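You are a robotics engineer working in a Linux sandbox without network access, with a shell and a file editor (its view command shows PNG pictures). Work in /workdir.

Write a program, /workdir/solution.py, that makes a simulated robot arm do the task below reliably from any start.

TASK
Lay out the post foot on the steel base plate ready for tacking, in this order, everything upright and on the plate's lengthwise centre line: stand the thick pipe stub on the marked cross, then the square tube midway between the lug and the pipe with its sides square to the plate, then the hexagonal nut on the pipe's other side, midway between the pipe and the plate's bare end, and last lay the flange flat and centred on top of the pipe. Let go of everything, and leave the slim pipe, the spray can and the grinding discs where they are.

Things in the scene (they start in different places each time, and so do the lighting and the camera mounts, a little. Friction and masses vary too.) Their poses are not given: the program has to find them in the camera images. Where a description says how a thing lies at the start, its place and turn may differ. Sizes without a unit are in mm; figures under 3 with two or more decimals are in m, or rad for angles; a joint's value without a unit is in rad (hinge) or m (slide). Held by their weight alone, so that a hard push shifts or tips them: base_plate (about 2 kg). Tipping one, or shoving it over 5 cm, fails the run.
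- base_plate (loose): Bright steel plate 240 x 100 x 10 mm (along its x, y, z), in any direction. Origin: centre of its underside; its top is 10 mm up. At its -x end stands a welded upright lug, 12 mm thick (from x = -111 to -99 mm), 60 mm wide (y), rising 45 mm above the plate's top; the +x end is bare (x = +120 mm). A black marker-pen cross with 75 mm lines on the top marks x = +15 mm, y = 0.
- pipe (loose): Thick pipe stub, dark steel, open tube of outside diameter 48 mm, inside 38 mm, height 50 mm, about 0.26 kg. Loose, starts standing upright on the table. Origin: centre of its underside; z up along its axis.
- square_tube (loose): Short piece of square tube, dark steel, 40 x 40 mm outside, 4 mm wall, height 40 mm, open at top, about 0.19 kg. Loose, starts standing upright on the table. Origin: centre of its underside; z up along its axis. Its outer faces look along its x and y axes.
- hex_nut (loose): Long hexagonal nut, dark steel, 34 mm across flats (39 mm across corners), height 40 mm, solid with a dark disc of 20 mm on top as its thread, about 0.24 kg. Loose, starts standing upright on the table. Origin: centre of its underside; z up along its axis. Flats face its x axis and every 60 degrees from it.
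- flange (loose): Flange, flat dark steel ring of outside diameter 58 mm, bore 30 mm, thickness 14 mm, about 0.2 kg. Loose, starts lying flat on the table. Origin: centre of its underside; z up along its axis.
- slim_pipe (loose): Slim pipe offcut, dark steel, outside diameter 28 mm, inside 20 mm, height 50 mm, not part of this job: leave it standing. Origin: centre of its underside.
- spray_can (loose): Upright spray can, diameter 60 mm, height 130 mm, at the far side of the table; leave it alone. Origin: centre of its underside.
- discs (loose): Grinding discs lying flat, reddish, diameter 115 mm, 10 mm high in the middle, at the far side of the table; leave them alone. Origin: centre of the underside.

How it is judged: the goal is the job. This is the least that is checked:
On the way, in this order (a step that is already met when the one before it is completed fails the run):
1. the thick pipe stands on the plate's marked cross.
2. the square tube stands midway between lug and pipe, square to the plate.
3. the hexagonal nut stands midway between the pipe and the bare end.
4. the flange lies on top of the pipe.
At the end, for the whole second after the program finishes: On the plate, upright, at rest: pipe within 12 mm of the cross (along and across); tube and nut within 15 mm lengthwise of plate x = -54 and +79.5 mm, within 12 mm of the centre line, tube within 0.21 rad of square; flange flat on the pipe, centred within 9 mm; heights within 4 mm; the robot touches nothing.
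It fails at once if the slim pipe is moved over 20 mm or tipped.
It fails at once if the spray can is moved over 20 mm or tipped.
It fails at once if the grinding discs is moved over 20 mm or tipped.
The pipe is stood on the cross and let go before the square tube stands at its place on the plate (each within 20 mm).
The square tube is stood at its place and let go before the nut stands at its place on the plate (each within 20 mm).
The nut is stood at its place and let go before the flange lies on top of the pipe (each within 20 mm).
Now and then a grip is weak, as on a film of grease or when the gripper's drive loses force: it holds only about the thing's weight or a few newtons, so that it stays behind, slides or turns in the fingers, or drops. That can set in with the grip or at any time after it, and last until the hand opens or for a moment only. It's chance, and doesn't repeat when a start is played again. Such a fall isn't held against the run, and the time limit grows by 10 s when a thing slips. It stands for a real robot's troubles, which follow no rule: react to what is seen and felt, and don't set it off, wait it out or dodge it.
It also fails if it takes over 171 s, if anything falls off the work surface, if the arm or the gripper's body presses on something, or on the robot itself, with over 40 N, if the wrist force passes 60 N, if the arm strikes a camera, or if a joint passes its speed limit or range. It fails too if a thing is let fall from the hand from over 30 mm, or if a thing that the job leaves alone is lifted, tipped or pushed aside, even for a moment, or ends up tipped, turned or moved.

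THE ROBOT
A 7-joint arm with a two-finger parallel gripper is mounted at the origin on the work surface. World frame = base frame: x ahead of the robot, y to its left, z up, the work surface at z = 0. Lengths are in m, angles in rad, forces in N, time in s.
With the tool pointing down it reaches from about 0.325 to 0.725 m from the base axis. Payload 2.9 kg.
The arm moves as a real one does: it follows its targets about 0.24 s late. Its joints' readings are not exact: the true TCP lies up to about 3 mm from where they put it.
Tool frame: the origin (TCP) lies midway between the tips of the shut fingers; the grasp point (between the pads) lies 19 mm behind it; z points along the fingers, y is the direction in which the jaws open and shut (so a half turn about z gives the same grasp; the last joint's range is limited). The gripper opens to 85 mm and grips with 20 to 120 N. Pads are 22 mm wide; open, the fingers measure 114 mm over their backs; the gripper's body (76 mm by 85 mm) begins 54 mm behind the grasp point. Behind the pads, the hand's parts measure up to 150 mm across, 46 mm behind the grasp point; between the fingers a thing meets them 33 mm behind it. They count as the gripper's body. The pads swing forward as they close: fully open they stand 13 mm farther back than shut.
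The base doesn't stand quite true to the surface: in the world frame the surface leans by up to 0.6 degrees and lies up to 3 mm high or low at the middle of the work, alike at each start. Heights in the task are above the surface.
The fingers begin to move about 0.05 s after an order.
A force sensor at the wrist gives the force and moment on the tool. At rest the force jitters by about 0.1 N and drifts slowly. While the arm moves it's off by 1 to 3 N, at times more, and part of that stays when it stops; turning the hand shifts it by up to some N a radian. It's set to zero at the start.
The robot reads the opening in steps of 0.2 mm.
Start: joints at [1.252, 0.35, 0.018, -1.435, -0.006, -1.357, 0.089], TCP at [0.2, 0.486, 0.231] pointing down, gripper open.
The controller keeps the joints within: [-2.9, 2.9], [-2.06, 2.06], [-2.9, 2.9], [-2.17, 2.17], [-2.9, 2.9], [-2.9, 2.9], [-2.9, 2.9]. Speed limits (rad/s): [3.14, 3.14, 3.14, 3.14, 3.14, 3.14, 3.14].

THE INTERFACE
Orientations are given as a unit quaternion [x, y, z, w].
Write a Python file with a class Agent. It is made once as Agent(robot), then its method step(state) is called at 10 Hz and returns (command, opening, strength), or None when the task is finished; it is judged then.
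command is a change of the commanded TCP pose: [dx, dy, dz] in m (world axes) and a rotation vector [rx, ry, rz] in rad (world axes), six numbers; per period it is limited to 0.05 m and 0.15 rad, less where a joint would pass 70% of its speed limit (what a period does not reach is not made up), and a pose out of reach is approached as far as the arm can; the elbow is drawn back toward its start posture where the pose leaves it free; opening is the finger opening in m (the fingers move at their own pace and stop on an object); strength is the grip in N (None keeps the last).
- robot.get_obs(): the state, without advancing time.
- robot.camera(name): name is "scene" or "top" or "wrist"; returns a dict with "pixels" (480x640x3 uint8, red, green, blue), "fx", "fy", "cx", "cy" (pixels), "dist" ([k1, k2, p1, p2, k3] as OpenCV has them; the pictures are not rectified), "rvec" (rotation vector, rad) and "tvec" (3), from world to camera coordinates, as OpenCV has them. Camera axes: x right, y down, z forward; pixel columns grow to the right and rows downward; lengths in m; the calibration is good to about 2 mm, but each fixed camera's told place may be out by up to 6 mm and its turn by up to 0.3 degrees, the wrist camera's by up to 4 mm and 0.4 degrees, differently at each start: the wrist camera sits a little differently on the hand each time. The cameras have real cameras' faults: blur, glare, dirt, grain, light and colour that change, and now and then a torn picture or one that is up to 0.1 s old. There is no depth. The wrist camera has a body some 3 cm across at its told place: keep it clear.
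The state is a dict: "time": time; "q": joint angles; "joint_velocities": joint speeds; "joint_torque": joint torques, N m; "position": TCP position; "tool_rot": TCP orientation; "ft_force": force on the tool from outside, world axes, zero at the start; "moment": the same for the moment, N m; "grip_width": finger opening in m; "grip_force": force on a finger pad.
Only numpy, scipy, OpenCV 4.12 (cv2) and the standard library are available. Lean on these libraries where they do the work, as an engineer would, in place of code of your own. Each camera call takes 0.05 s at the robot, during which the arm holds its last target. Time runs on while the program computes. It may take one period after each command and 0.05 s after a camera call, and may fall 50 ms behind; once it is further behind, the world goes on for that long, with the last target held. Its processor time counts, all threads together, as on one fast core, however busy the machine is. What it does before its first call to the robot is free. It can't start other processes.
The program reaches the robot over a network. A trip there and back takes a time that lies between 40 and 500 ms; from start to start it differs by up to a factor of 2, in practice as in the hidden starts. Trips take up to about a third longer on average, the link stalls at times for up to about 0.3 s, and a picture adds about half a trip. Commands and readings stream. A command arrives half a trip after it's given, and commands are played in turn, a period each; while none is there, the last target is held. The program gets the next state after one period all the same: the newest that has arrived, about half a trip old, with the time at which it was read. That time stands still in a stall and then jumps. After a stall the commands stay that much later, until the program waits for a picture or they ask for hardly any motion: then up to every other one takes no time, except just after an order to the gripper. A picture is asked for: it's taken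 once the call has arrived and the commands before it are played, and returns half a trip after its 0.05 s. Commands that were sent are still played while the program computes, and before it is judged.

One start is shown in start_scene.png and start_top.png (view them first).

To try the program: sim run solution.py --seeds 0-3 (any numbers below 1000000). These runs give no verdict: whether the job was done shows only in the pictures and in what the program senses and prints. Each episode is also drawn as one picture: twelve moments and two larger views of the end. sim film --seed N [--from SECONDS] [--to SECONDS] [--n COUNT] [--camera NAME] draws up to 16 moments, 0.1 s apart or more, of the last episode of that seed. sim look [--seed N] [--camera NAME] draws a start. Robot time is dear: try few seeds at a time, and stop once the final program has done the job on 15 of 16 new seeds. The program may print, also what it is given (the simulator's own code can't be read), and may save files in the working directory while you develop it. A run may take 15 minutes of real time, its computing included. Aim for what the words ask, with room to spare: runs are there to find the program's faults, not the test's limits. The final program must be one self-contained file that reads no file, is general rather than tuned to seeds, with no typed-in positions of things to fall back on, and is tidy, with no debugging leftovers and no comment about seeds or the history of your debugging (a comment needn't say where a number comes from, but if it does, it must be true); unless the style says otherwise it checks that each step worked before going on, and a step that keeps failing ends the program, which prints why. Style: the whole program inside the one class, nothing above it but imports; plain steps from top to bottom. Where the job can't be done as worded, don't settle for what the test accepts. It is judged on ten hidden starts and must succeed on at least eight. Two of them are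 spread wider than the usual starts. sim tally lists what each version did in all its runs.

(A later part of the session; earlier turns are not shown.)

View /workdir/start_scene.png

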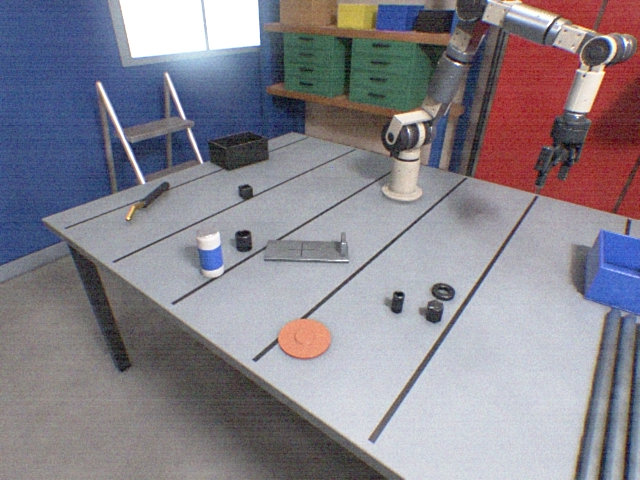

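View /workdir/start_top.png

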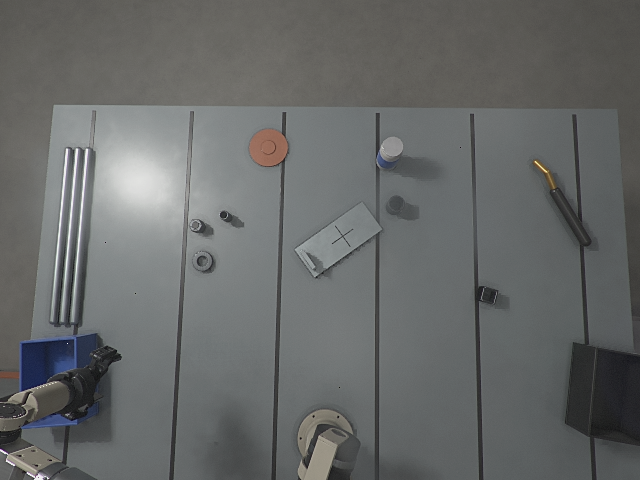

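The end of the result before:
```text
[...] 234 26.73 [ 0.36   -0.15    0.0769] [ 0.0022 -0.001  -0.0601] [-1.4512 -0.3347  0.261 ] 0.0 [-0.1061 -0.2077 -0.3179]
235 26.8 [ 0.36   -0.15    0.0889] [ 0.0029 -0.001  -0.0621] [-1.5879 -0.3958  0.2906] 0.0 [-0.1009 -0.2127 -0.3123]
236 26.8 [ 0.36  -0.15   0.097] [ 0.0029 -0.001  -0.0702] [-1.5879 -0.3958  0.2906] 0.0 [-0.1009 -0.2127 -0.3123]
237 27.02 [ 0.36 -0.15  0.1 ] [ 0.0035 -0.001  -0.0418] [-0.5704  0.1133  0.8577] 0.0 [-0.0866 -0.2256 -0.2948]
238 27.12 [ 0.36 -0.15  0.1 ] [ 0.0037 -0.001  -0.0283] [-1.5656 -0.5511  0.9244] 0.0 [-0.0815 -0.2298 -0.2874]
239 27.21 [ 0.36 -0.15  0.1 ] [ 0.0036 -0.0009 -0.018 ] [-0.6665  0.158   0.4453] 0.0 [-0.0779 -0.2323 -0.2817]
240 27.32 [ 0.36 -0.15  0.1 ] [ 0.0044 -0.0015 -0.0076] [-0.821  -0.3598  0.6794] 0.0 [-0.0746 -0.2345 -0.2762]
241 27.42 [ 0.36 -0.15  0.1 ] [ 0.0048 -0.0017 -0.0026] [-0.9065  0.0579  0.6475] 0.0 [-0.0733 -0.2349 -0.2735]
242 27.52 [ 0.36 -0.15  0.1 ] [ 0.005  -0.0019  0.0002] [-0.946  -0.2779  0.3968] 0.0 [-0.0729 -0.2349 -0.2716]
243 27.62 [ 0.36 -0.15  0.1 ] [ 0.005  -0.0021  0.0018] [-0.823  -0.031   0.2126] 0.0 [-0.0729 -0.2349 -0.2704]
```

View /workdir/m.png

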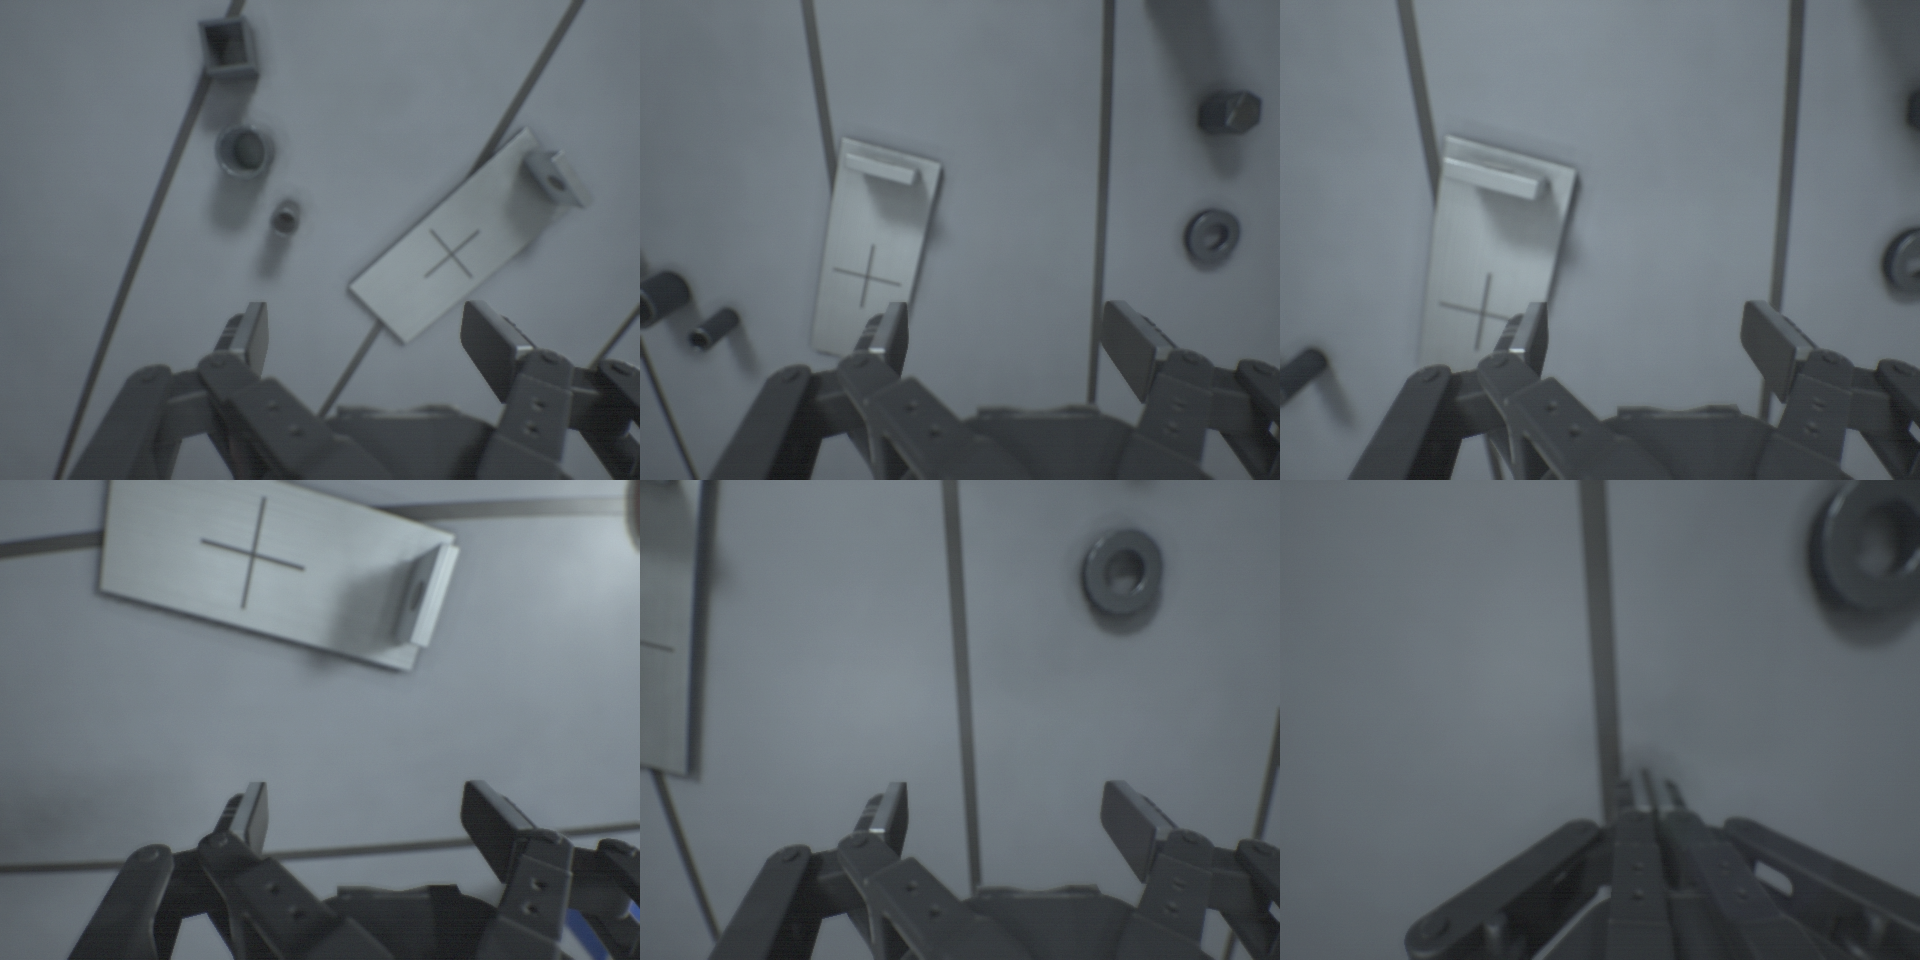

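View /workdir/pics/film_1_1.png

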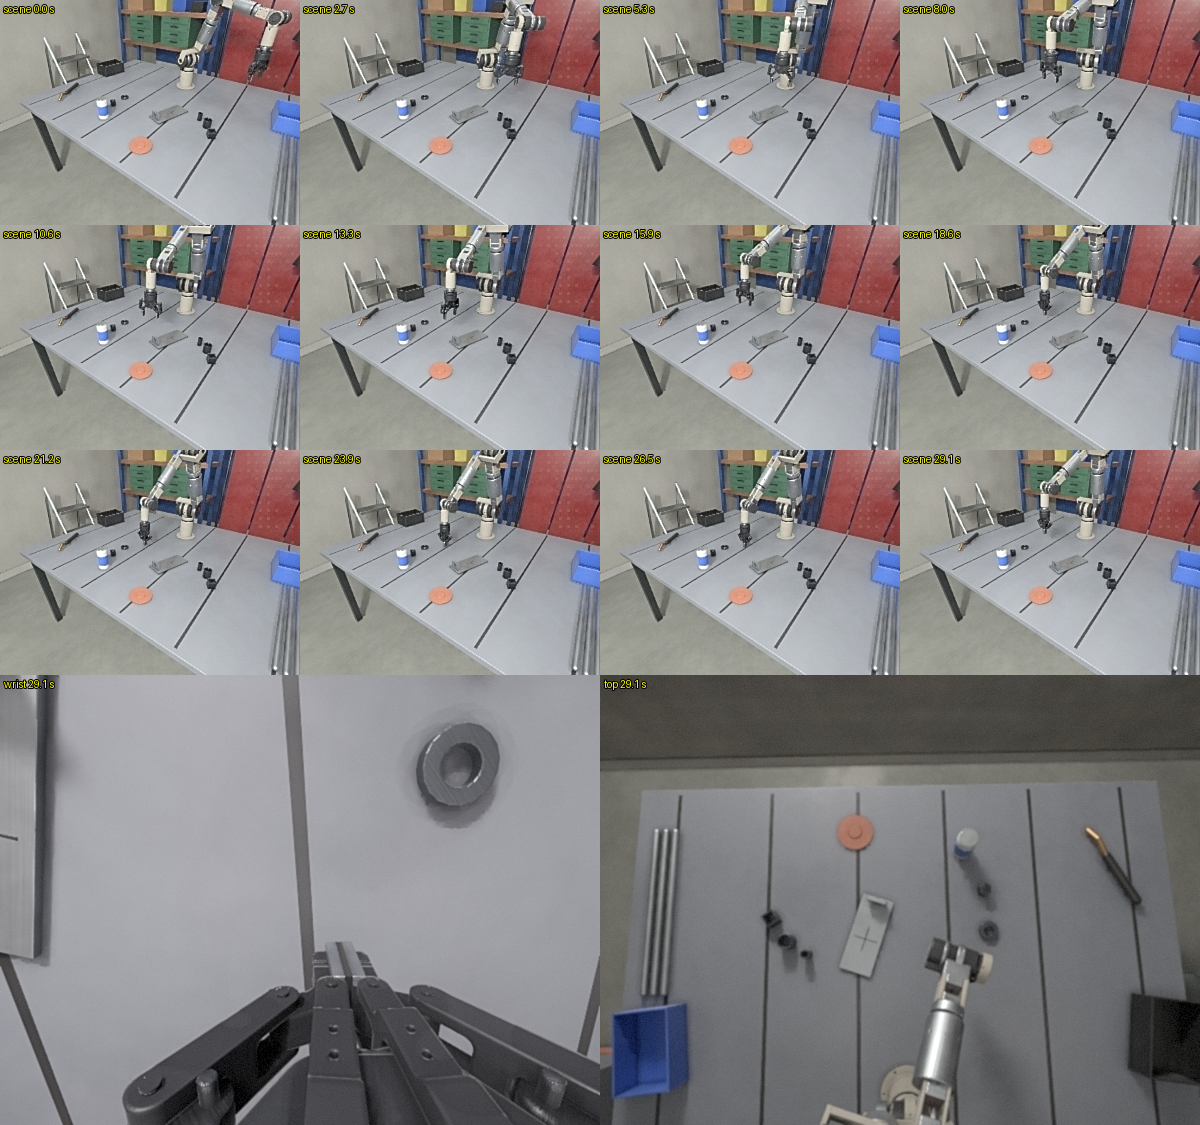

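```bash
cd /workdir; cat > dev/probe2.py <<'E'
import numpy as np, pickle, time, os
from scipy.spatial.transform import Rotation as Rot
class Agent:
    def __init__(s, robot):
        s.r=robot; s.log=[]; s.pics=[]; s.g=s.run(); s.open=0.085
    def step(s, st):
        s.st=st; s.log.append(dict(st))
        try: c=next(s.g)
        except StopIteration:
            n=f'/workdir/data/sv_{time.time_ns()%10**13}_{np.random.default_rng().integers(1e6)}.pkl'
            pickle.dump((s.log,s.pics),open(n,'wb')); print(n,[round(c['st']['time'],2) for c in s.pics], s.st['position']-s.p, s.log[0]['position']); return None
        s.log[-1]['cmd']=c
        return c,s.open,40
    def pic(s,n):
        c=s.r.camera(n); c['name']=n; c['st']=s.r.get_obs(); c['k']=len(s.log); s.pics.append(c)
    def wait(s,n):
        for _ in range(n): yield np.zeros(6)
    def move(s,p,yaw,T):
        R=Rot.from_euler('z',yaw)*Rot.from_euler('x',np.pi)
        dp=np.array(p)-s.p; dr=(R*s.R.inv()).as_rotvec(); n=int(T*10)
        u=np.linspace(0,1,n+1); u=u*u*(3-2*u)
        for d in np.diff(u): yield np.r_[dp*d,dr*d]
        s.p=np.array(p,float); s.R=R
    def run(s):
        s.p=np.array(s.st['position']); s.R=Rot.from_quat(s.st['tool_rot'])
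        for n in ('top','scene','top','scene'): s.pic(n)
        for a in (.6,0,-.6):
            yield from s.move([.47*np.cos(a),.47*np.sin(a),.22],a,1.3); yield from s.wait(6); s.pic('wrist')
E
time sim run dev/probe2.py --seeds 2-11
```

```text
seed 2: ran (8.91 s)
  peaks (forces smoothed over 0.04 s; joint_speed as a share of its limit): {'wrist_N': 1.45, 'joint_speed': 0.18}
  printed:
    /workdir/data/sv_6583431175315_677801.pkl [0.25, 0.51, 0.77, 1.02, 3.17, 5.34, 7.54] [ 0.0051506  -0.00138124  0.00286819] [0.19415568 0.48832134 0.22818375]
seed 3: ran (10.23 s)
  peaks (forces smoothed over 0.04 s; joint_speed as a share of its limit): {'wrist_N': 1.48, 'joint_speed': 0.17}
  printed:
    /workdir/data/sv_6584512615980_963097.pkl [0.31, 0.75, 1.24, 1.65, 4.03, 6.4, 8.78] [ 0.00274722 -0.00147118  0.00391021] [0.1941559  0.48831875 0.22818363]
seed 4: ran (10.02 s)
  peaks (forces smoothed over 0.04 s; joint_speed as a share of its limit): {'wrist_N': 1.46, 'joint_speed': 0.18}
  printed:
    /workdir/data/sv_6584527587803_94779.pkl [0.3, 0.64, 1.05, 1.46, 3.79, 6.22, 8.6] [ 0.00410737 -0.00181603  0.00342931] [0.19415658 0.48832004 0.22818452]
seed 5: ran (10.23 s)
  peaks (forces smoothed over 0.04 s; joint_speed as a share of its limit): {'wrist_N': 1.49, 'joint_speed': 0.18}
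  printed:
    /workdir/data/sv_6585259375017_835956.pkl [0.47, 0.89, 1.31, 1.68, 4.09, 6.46, 8.82] [ 0.00316204 -0.00173454  0.00377662] [0.19415493 0.48831524 0.22818332]
seed 6: ran (9.06 s)
  peaks (forces smoothed over 0.04 s; joint_speed as a share of its limit): {'wrist_N': 1.48, 'joint_speed': 0.18}
  printed:
    /workdir/data/sv_6596754890592_111422.pkl [0.17, 0.47, 0.72, 0.95, 3.3, 5.52, 7.68] [ 0.00509148 -0.00139523  0.00290048] [0.19416124 0.48831794 0.22818555]
seed 7: ran (10.27 s)
  peaks (forces smoothed over 0.04 s; joint_speed as a share of its limit): {'wrist_N': 1.4, 'joint_speed': 0.18}
  printed:
    /workdir/data/sv_6599308807945_145224.pkl [0.31, 0.78, 1.18, 1.73, 4.09, 6.47, 8.86] [ 0.00347981 -0.00182891  0.00365112] [0.19415767 0.48831391 0.22818066]
seed 8: ran (9.57 s)
  peaks (forces smoothed over 0.04 s; joint_speed as a share of its limit): {'wrist_N': 3.36, 'joint_speed': 0.18}
  printed:
    /workdir/data/sv_6599375484309_432072.pkl [0.25, 0.57, 0.92, 1.24, 3.63, 5.92, 8.16] [ 0.00440766 -0.00174733  0.00331866] [0.19416006 0.48831979 0.22818578]
seed 9: ran (9.53 s)
  peaks (forces smoothed over 0.04 s; joint_speed as a share of its limit): {'wrist_N': 1.45, 'joint_speed': 0.18}
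  printed:
    /workdir/data/sv_6601283432412_692129.pkl [0.24, 0.57, 0.93, 1.3, 3.57, 5.85, 8.13] [ 0.00426223 -0.00180172  0.00337506] [0.19415503 0.48832393 0.2281891 ]
seed 10: ran (9.8 s)
  peaks (forces smoothed over 0.04 s; joint_speed as a share of its limit): {'wrist_N': 1.74, 'joint_speed': 0.17}
  printed:
    /workdir/data/sv_6610411559889_356108.pkl [0.28, 0.64, 0.91, 1.37, 3.63, 6.1, 8.4] [ 0.004043   -0.00201901  0.00344792] [0.19415688 0.48831872 0.2281824 ]
seed 11: ran (9.08 s)
  peaks (forces smoothed over 0.04 s; joint_speed as a share of its limit): {'wrist_N': 3.18, 'joint_speed': 0.17}
  printed:
    /workdir/data/sv_6612411804437_377093.pkl [0.2, 0.45, 0.7, 1.0, 3.18, 5.52, 7.71] [ 0.00513958 -0.00130216  0.00290019] [0.19415624 0.48831615 0.22818069]
seed 2 drawn, picture: /workdir/pics/film_11_2.png
seed 3 drawn, picture: /workdir/pics/film_11_3.png
seed 4 drawn, picture: /workdir/pics/film_11_4.png
seed 5 drawn, picture: /workdir/pics/film_11_5.png
seed 6 drawn, picture: /workdir/pics/film_11_6.png
seed 7 drawn, picture: /workdir/pics/film_11_7.png
seed 8 drawn, picture: /workdir/pics/film_11_8.png
seed 9 drawn, picture: /workdir/pics/film_11_9.png
seed 10 drawn, picture: /workdir/pics/film_11_10.png
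seed 11 drawn, picture: /workdir/pics/film_11_11.png
10 run

real	0m46.775s
user	0m0.032s
sys	0m0.007s
```

```bash
cd /workdir; python3 -c "
import pickle,glob,cv2,numpy as np,os
F=sorted(glob.glob('data/sv_*'))
for i,f in enumerate(F): os.rename(f,f'data/s{i+2:02d}.pkl')
F=sorted(glob.glob('data/s??.pkl'))
rows=[]
for f in F:
    log,p=pickle.load(open(f,'rb'))
    rows.append(np.hstack([c['pixels'][:340,:,::-1] for c in p[4:7]]))
cv2.imwrite('m.png',np.vstack(rows[:5]));cv2.imwrite('m2.png',np.vstack(rows[5:]))
rows=[]
for f in F:
    log,p=pickle.load(open(f,'rb'))
    rows.append(cv2.resize(np.hstack([p[0]['pixels'][130:360,130:530,::-1],p[1]['pixels'][150:380,150:550,::-1]]),None,fx=1.25,fy=1.25))
cv2.imwrite('m3.png',np.hstack([np.vstack(rows[:5]),np.vstack(rows[5:])]))
"
```

View /workdir/m.png

View /workdir/m2.png

View /workdir/m3.png

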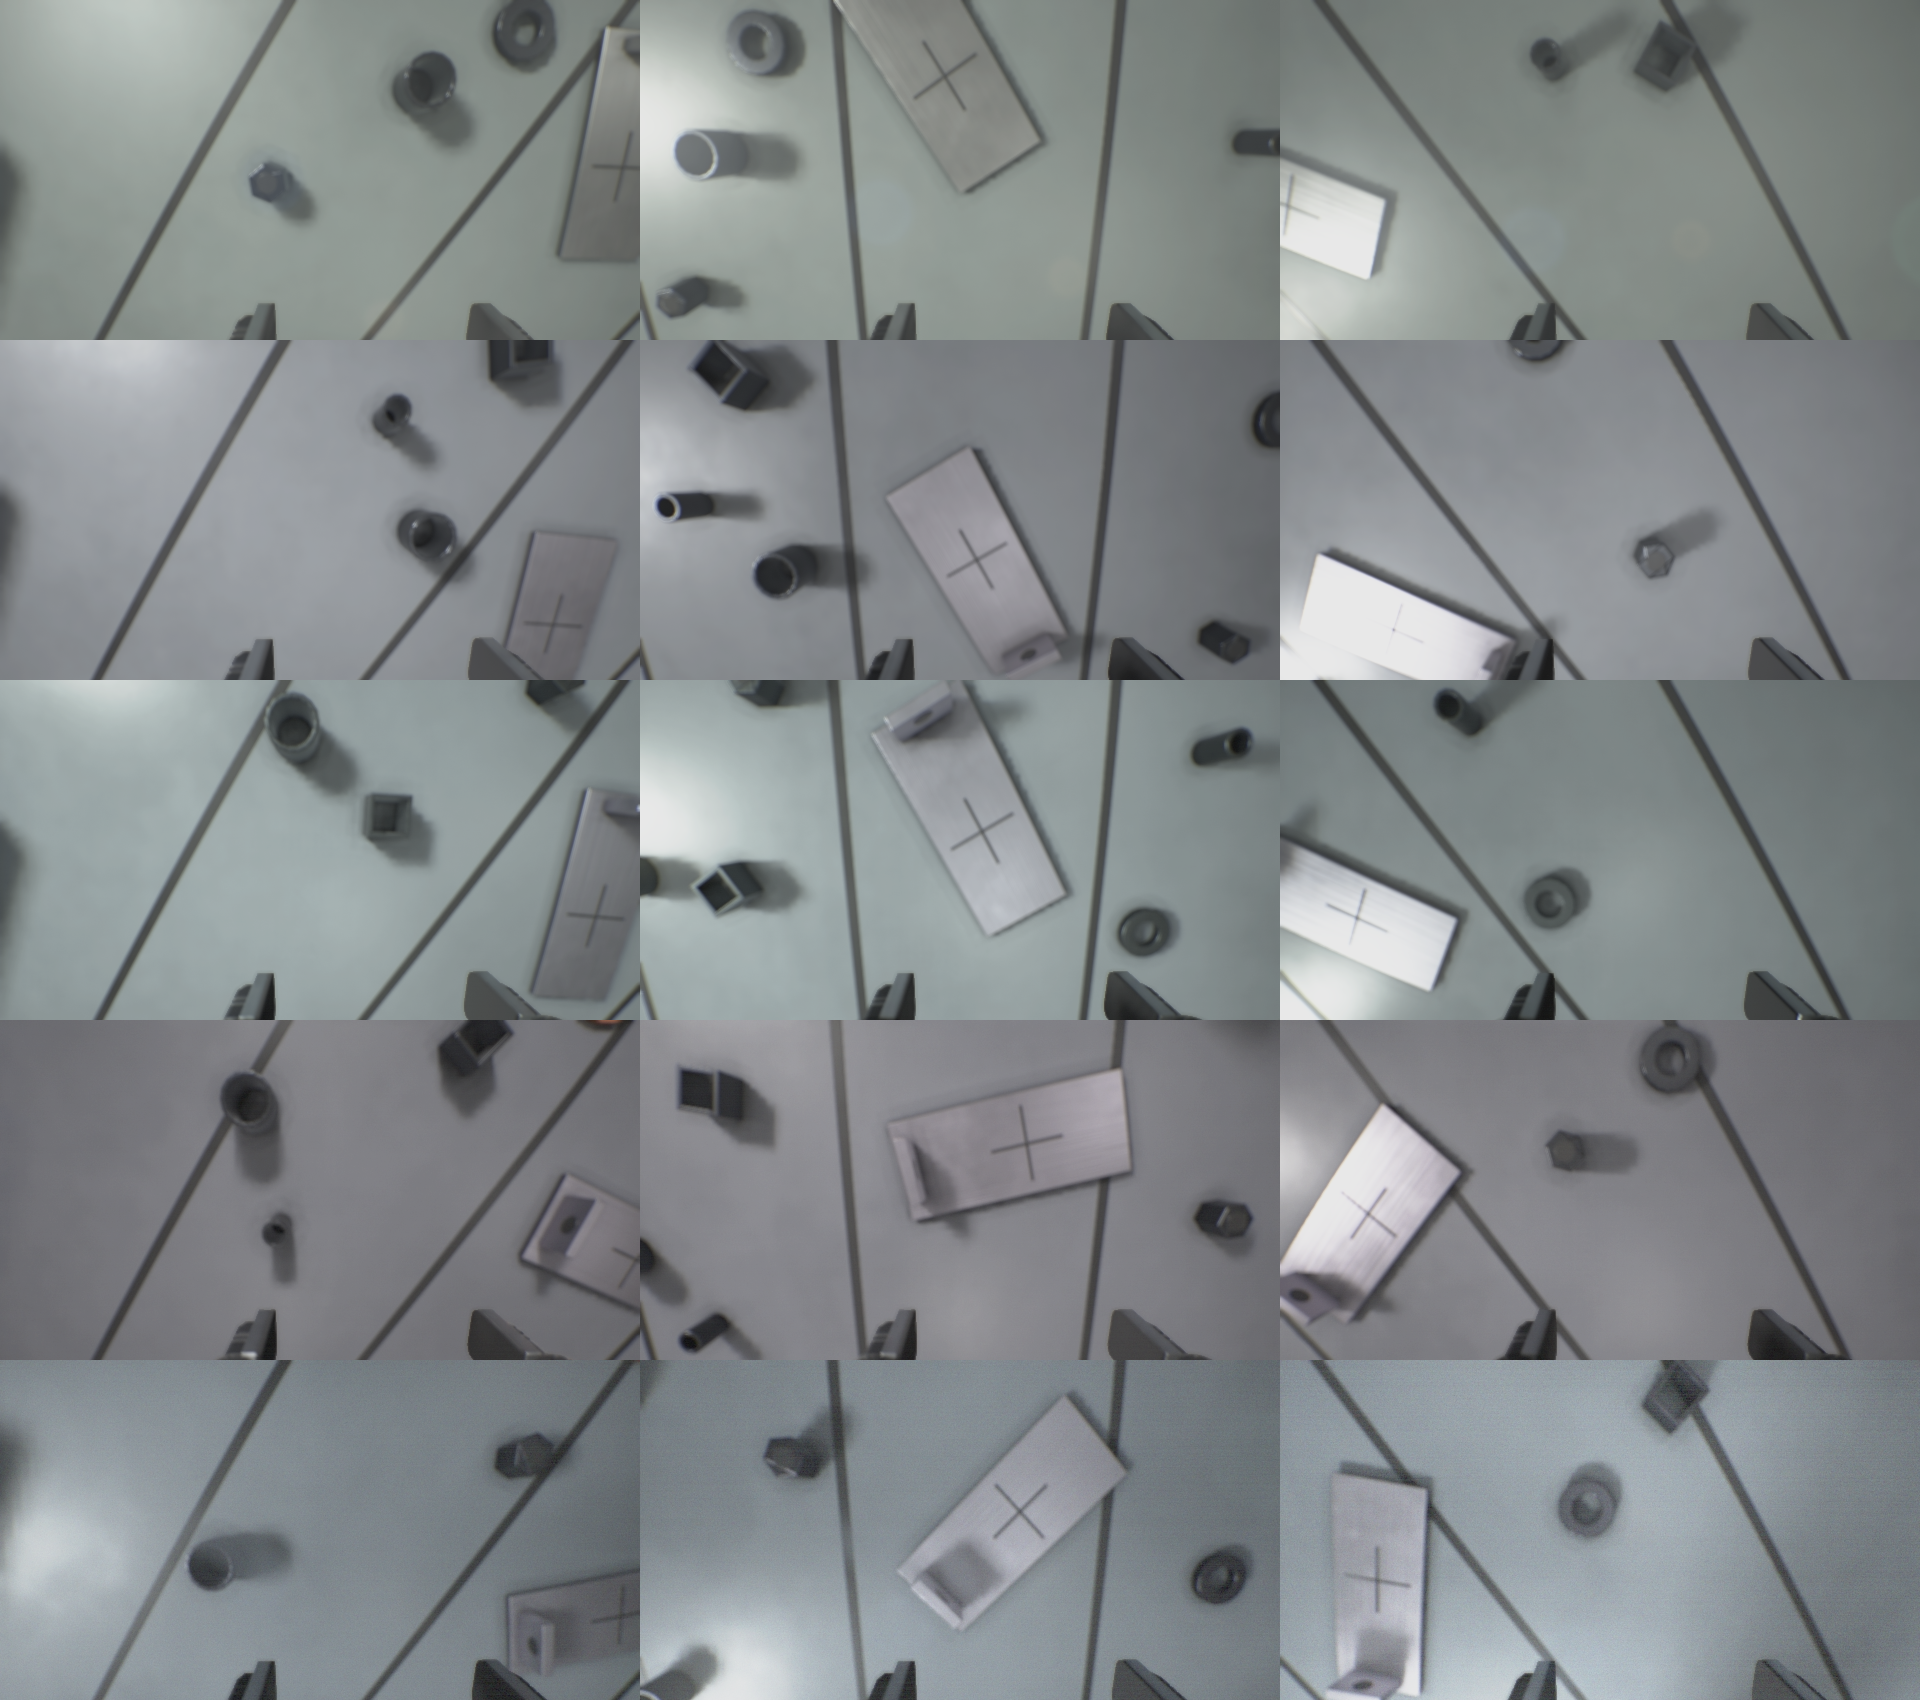

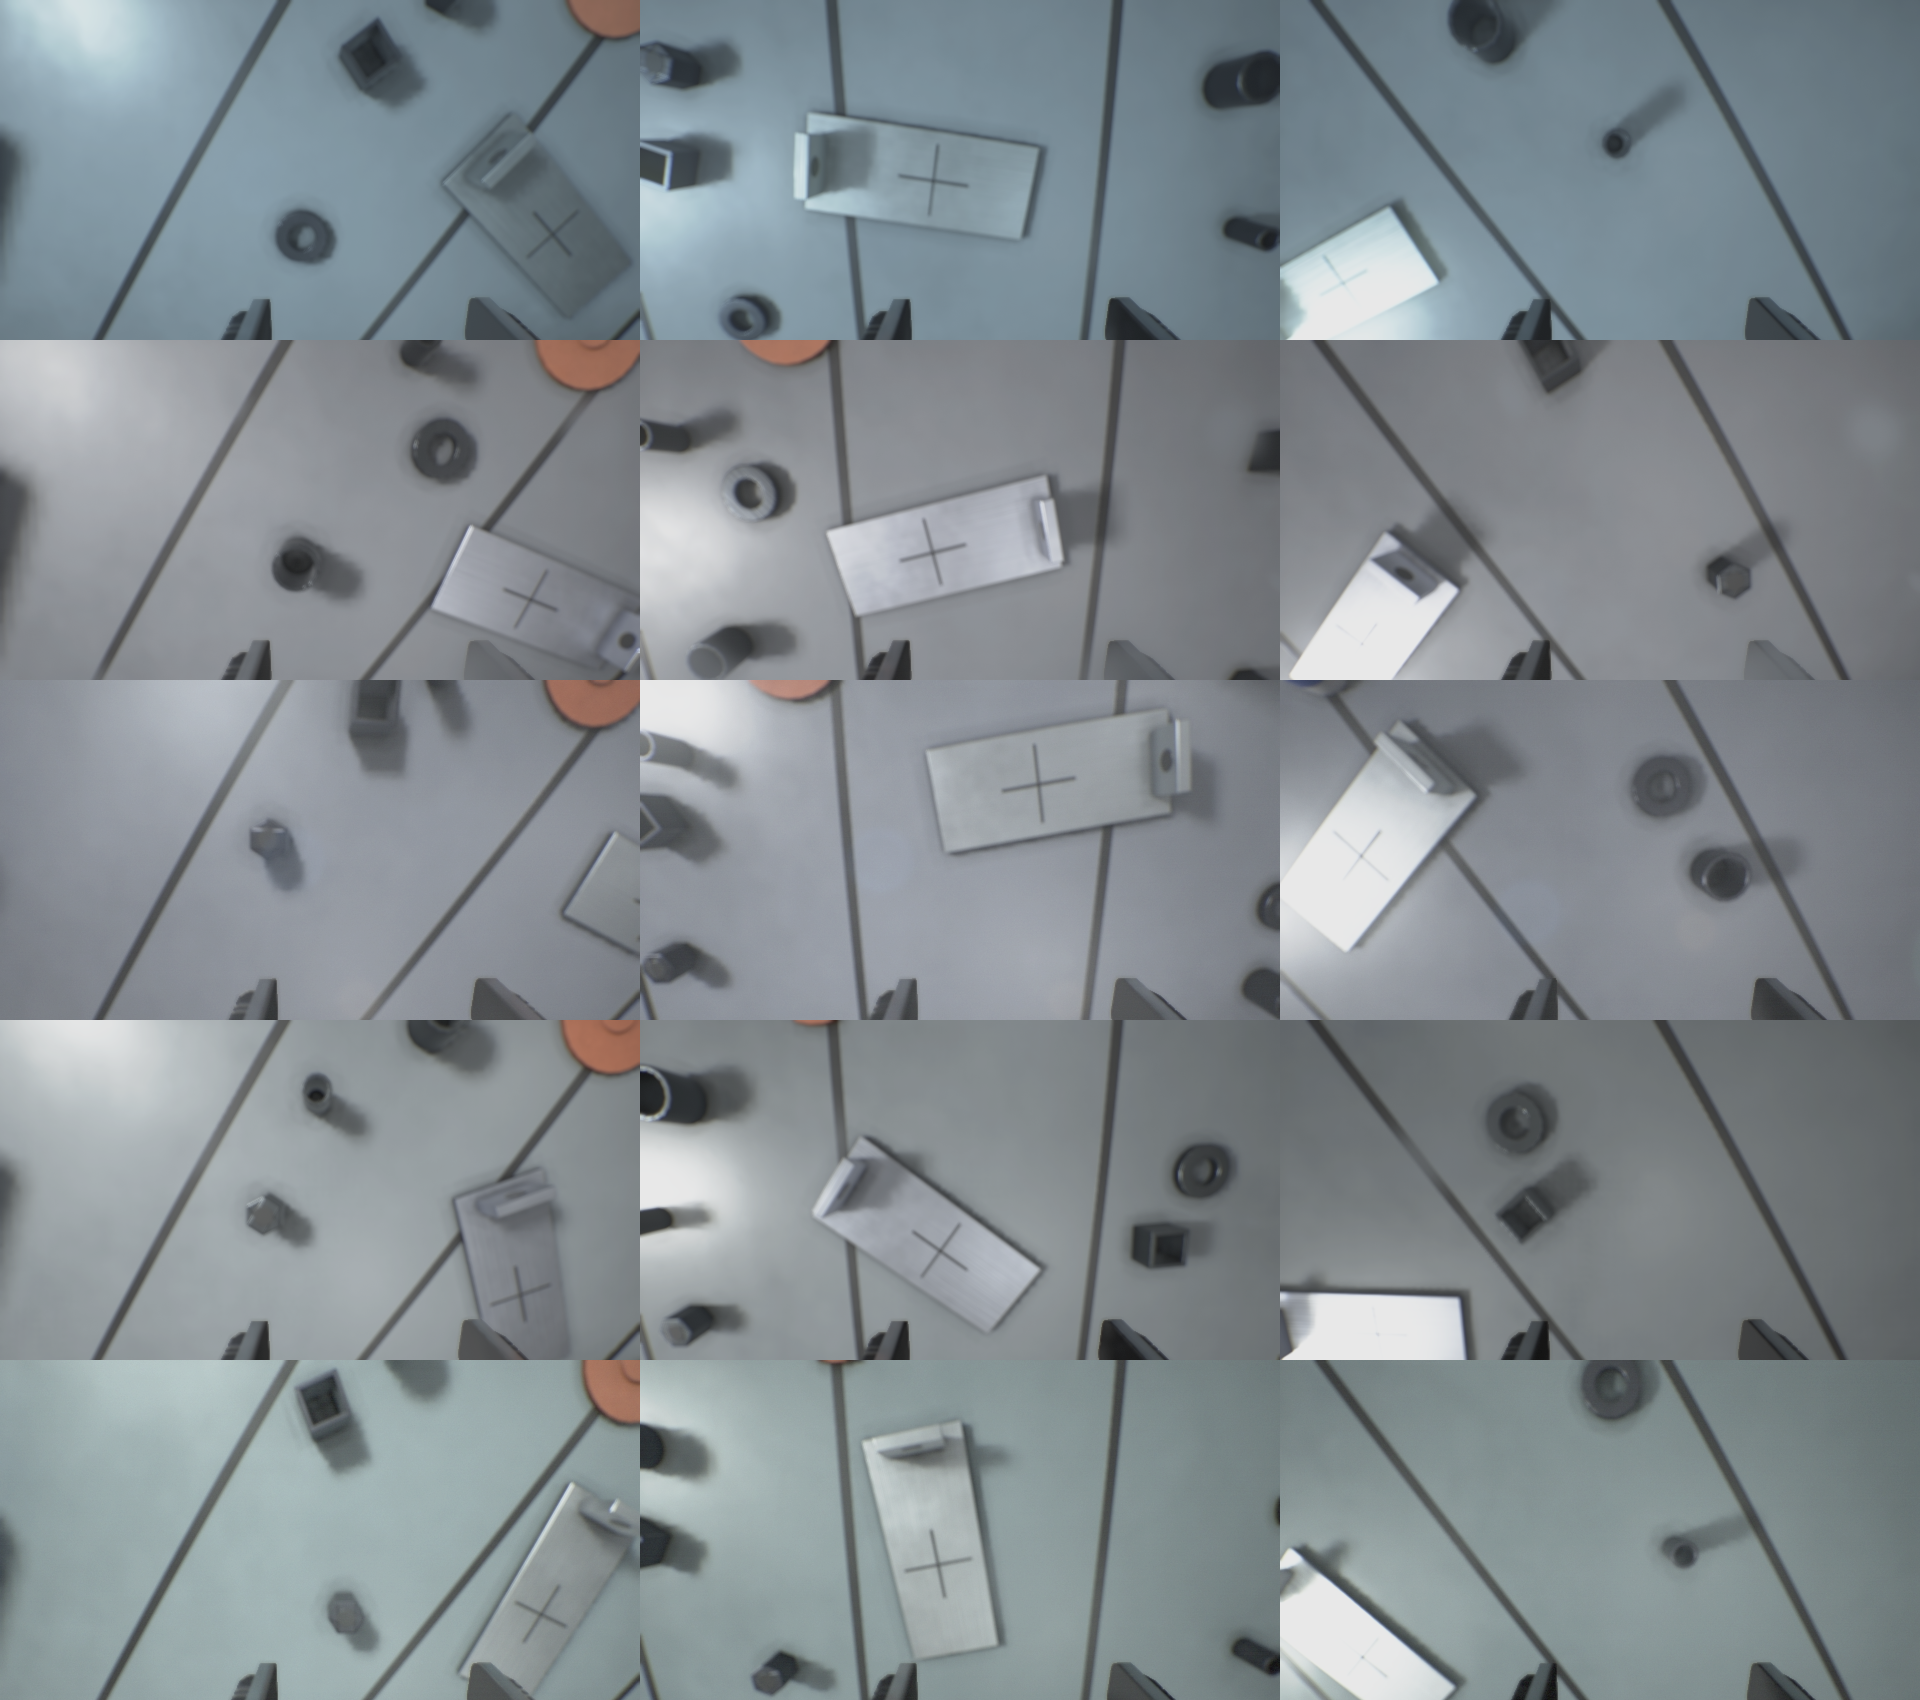

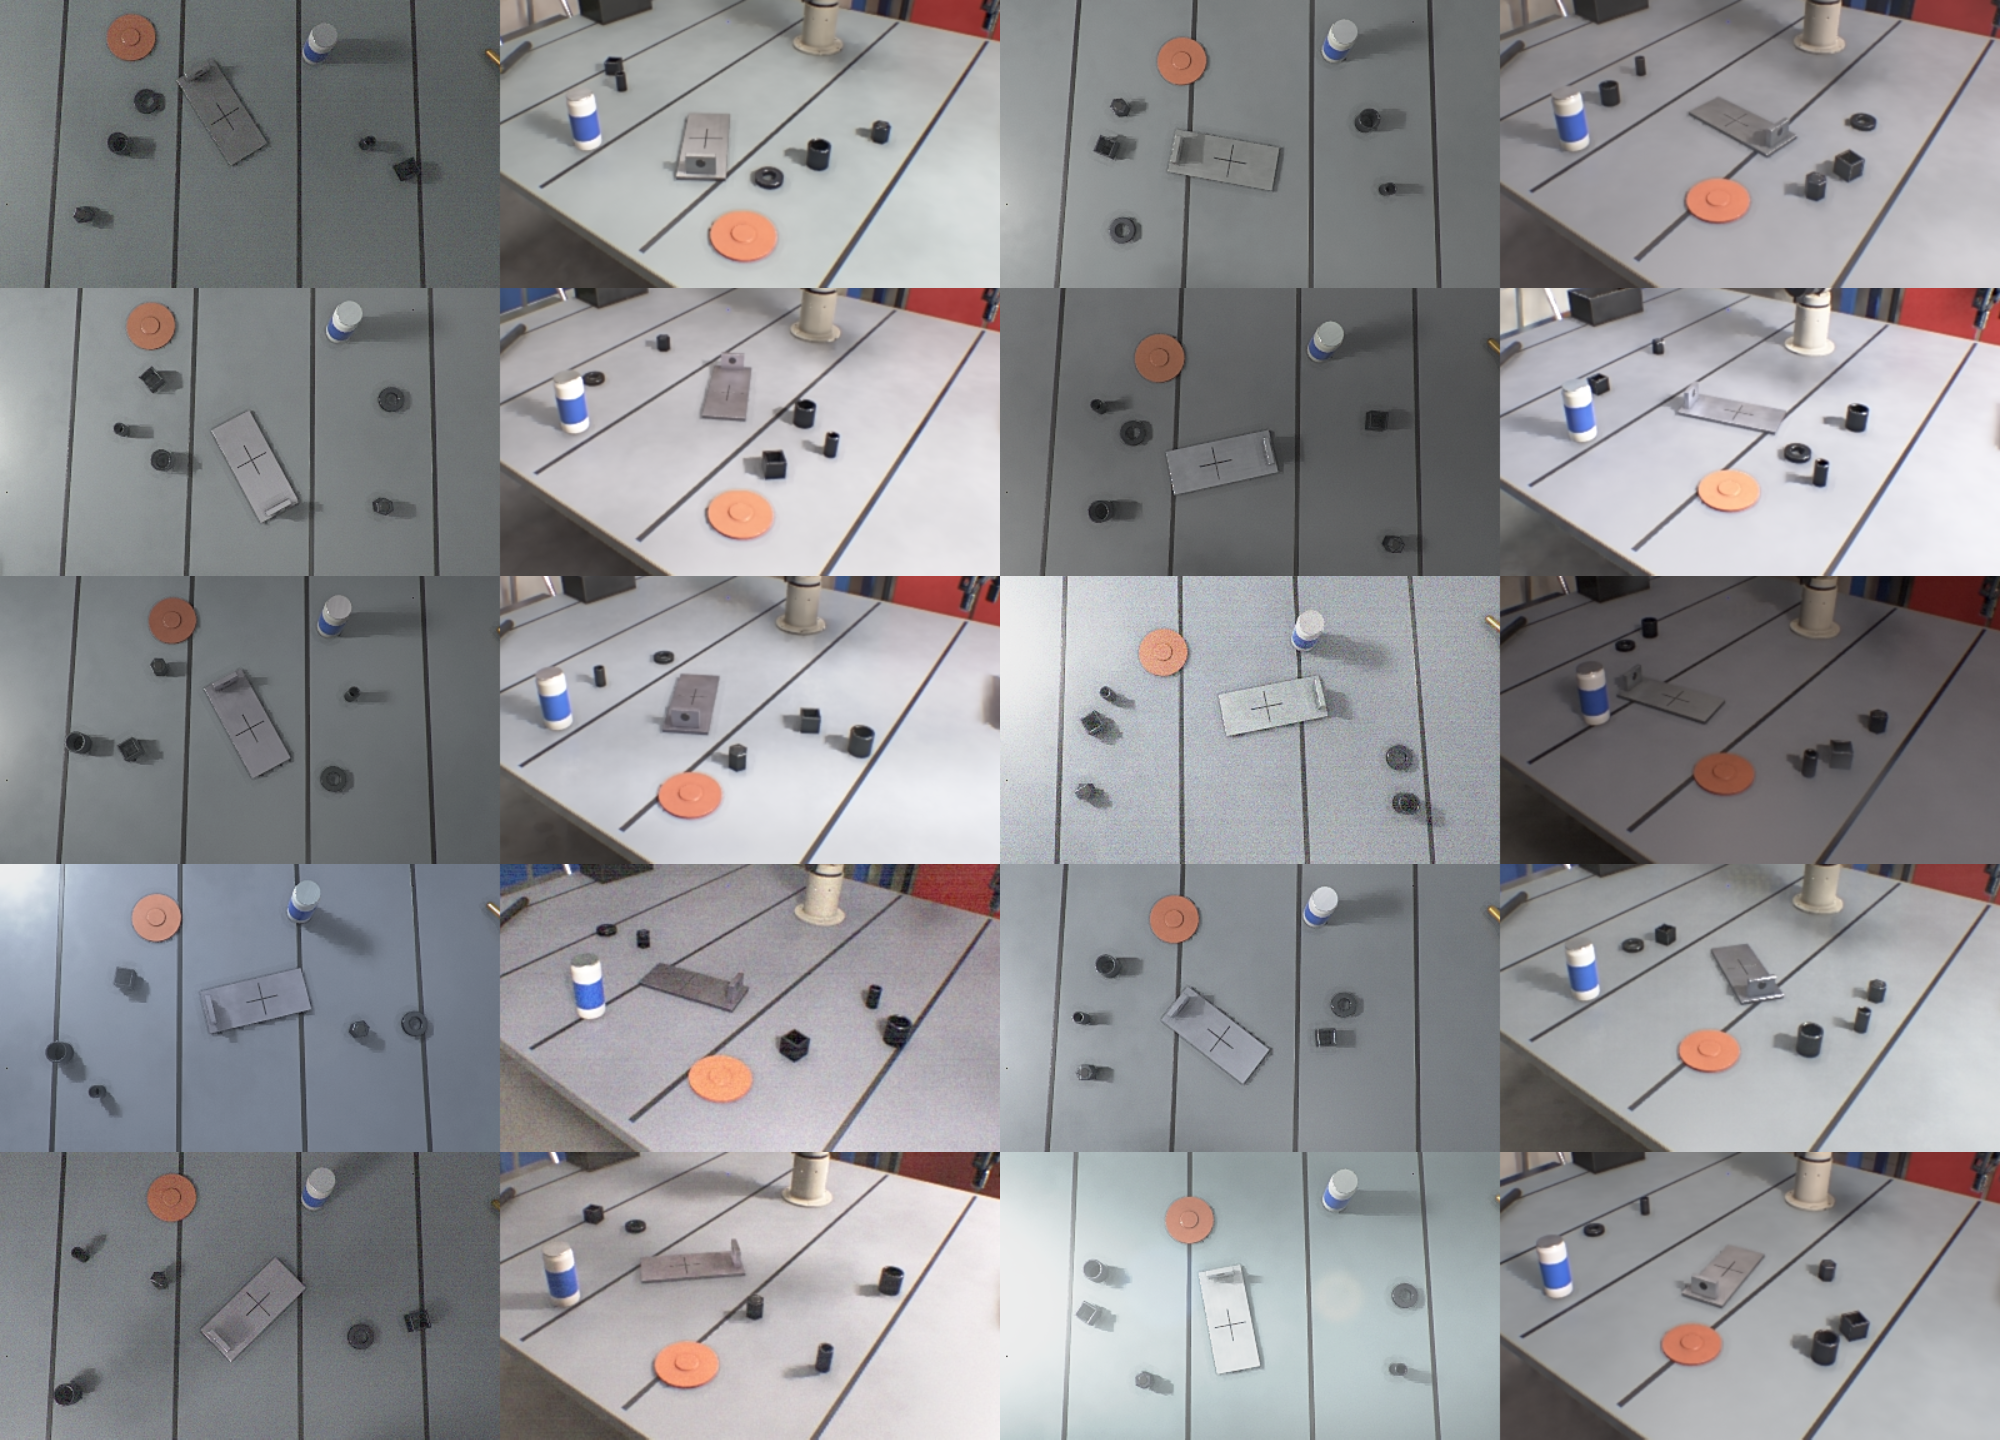

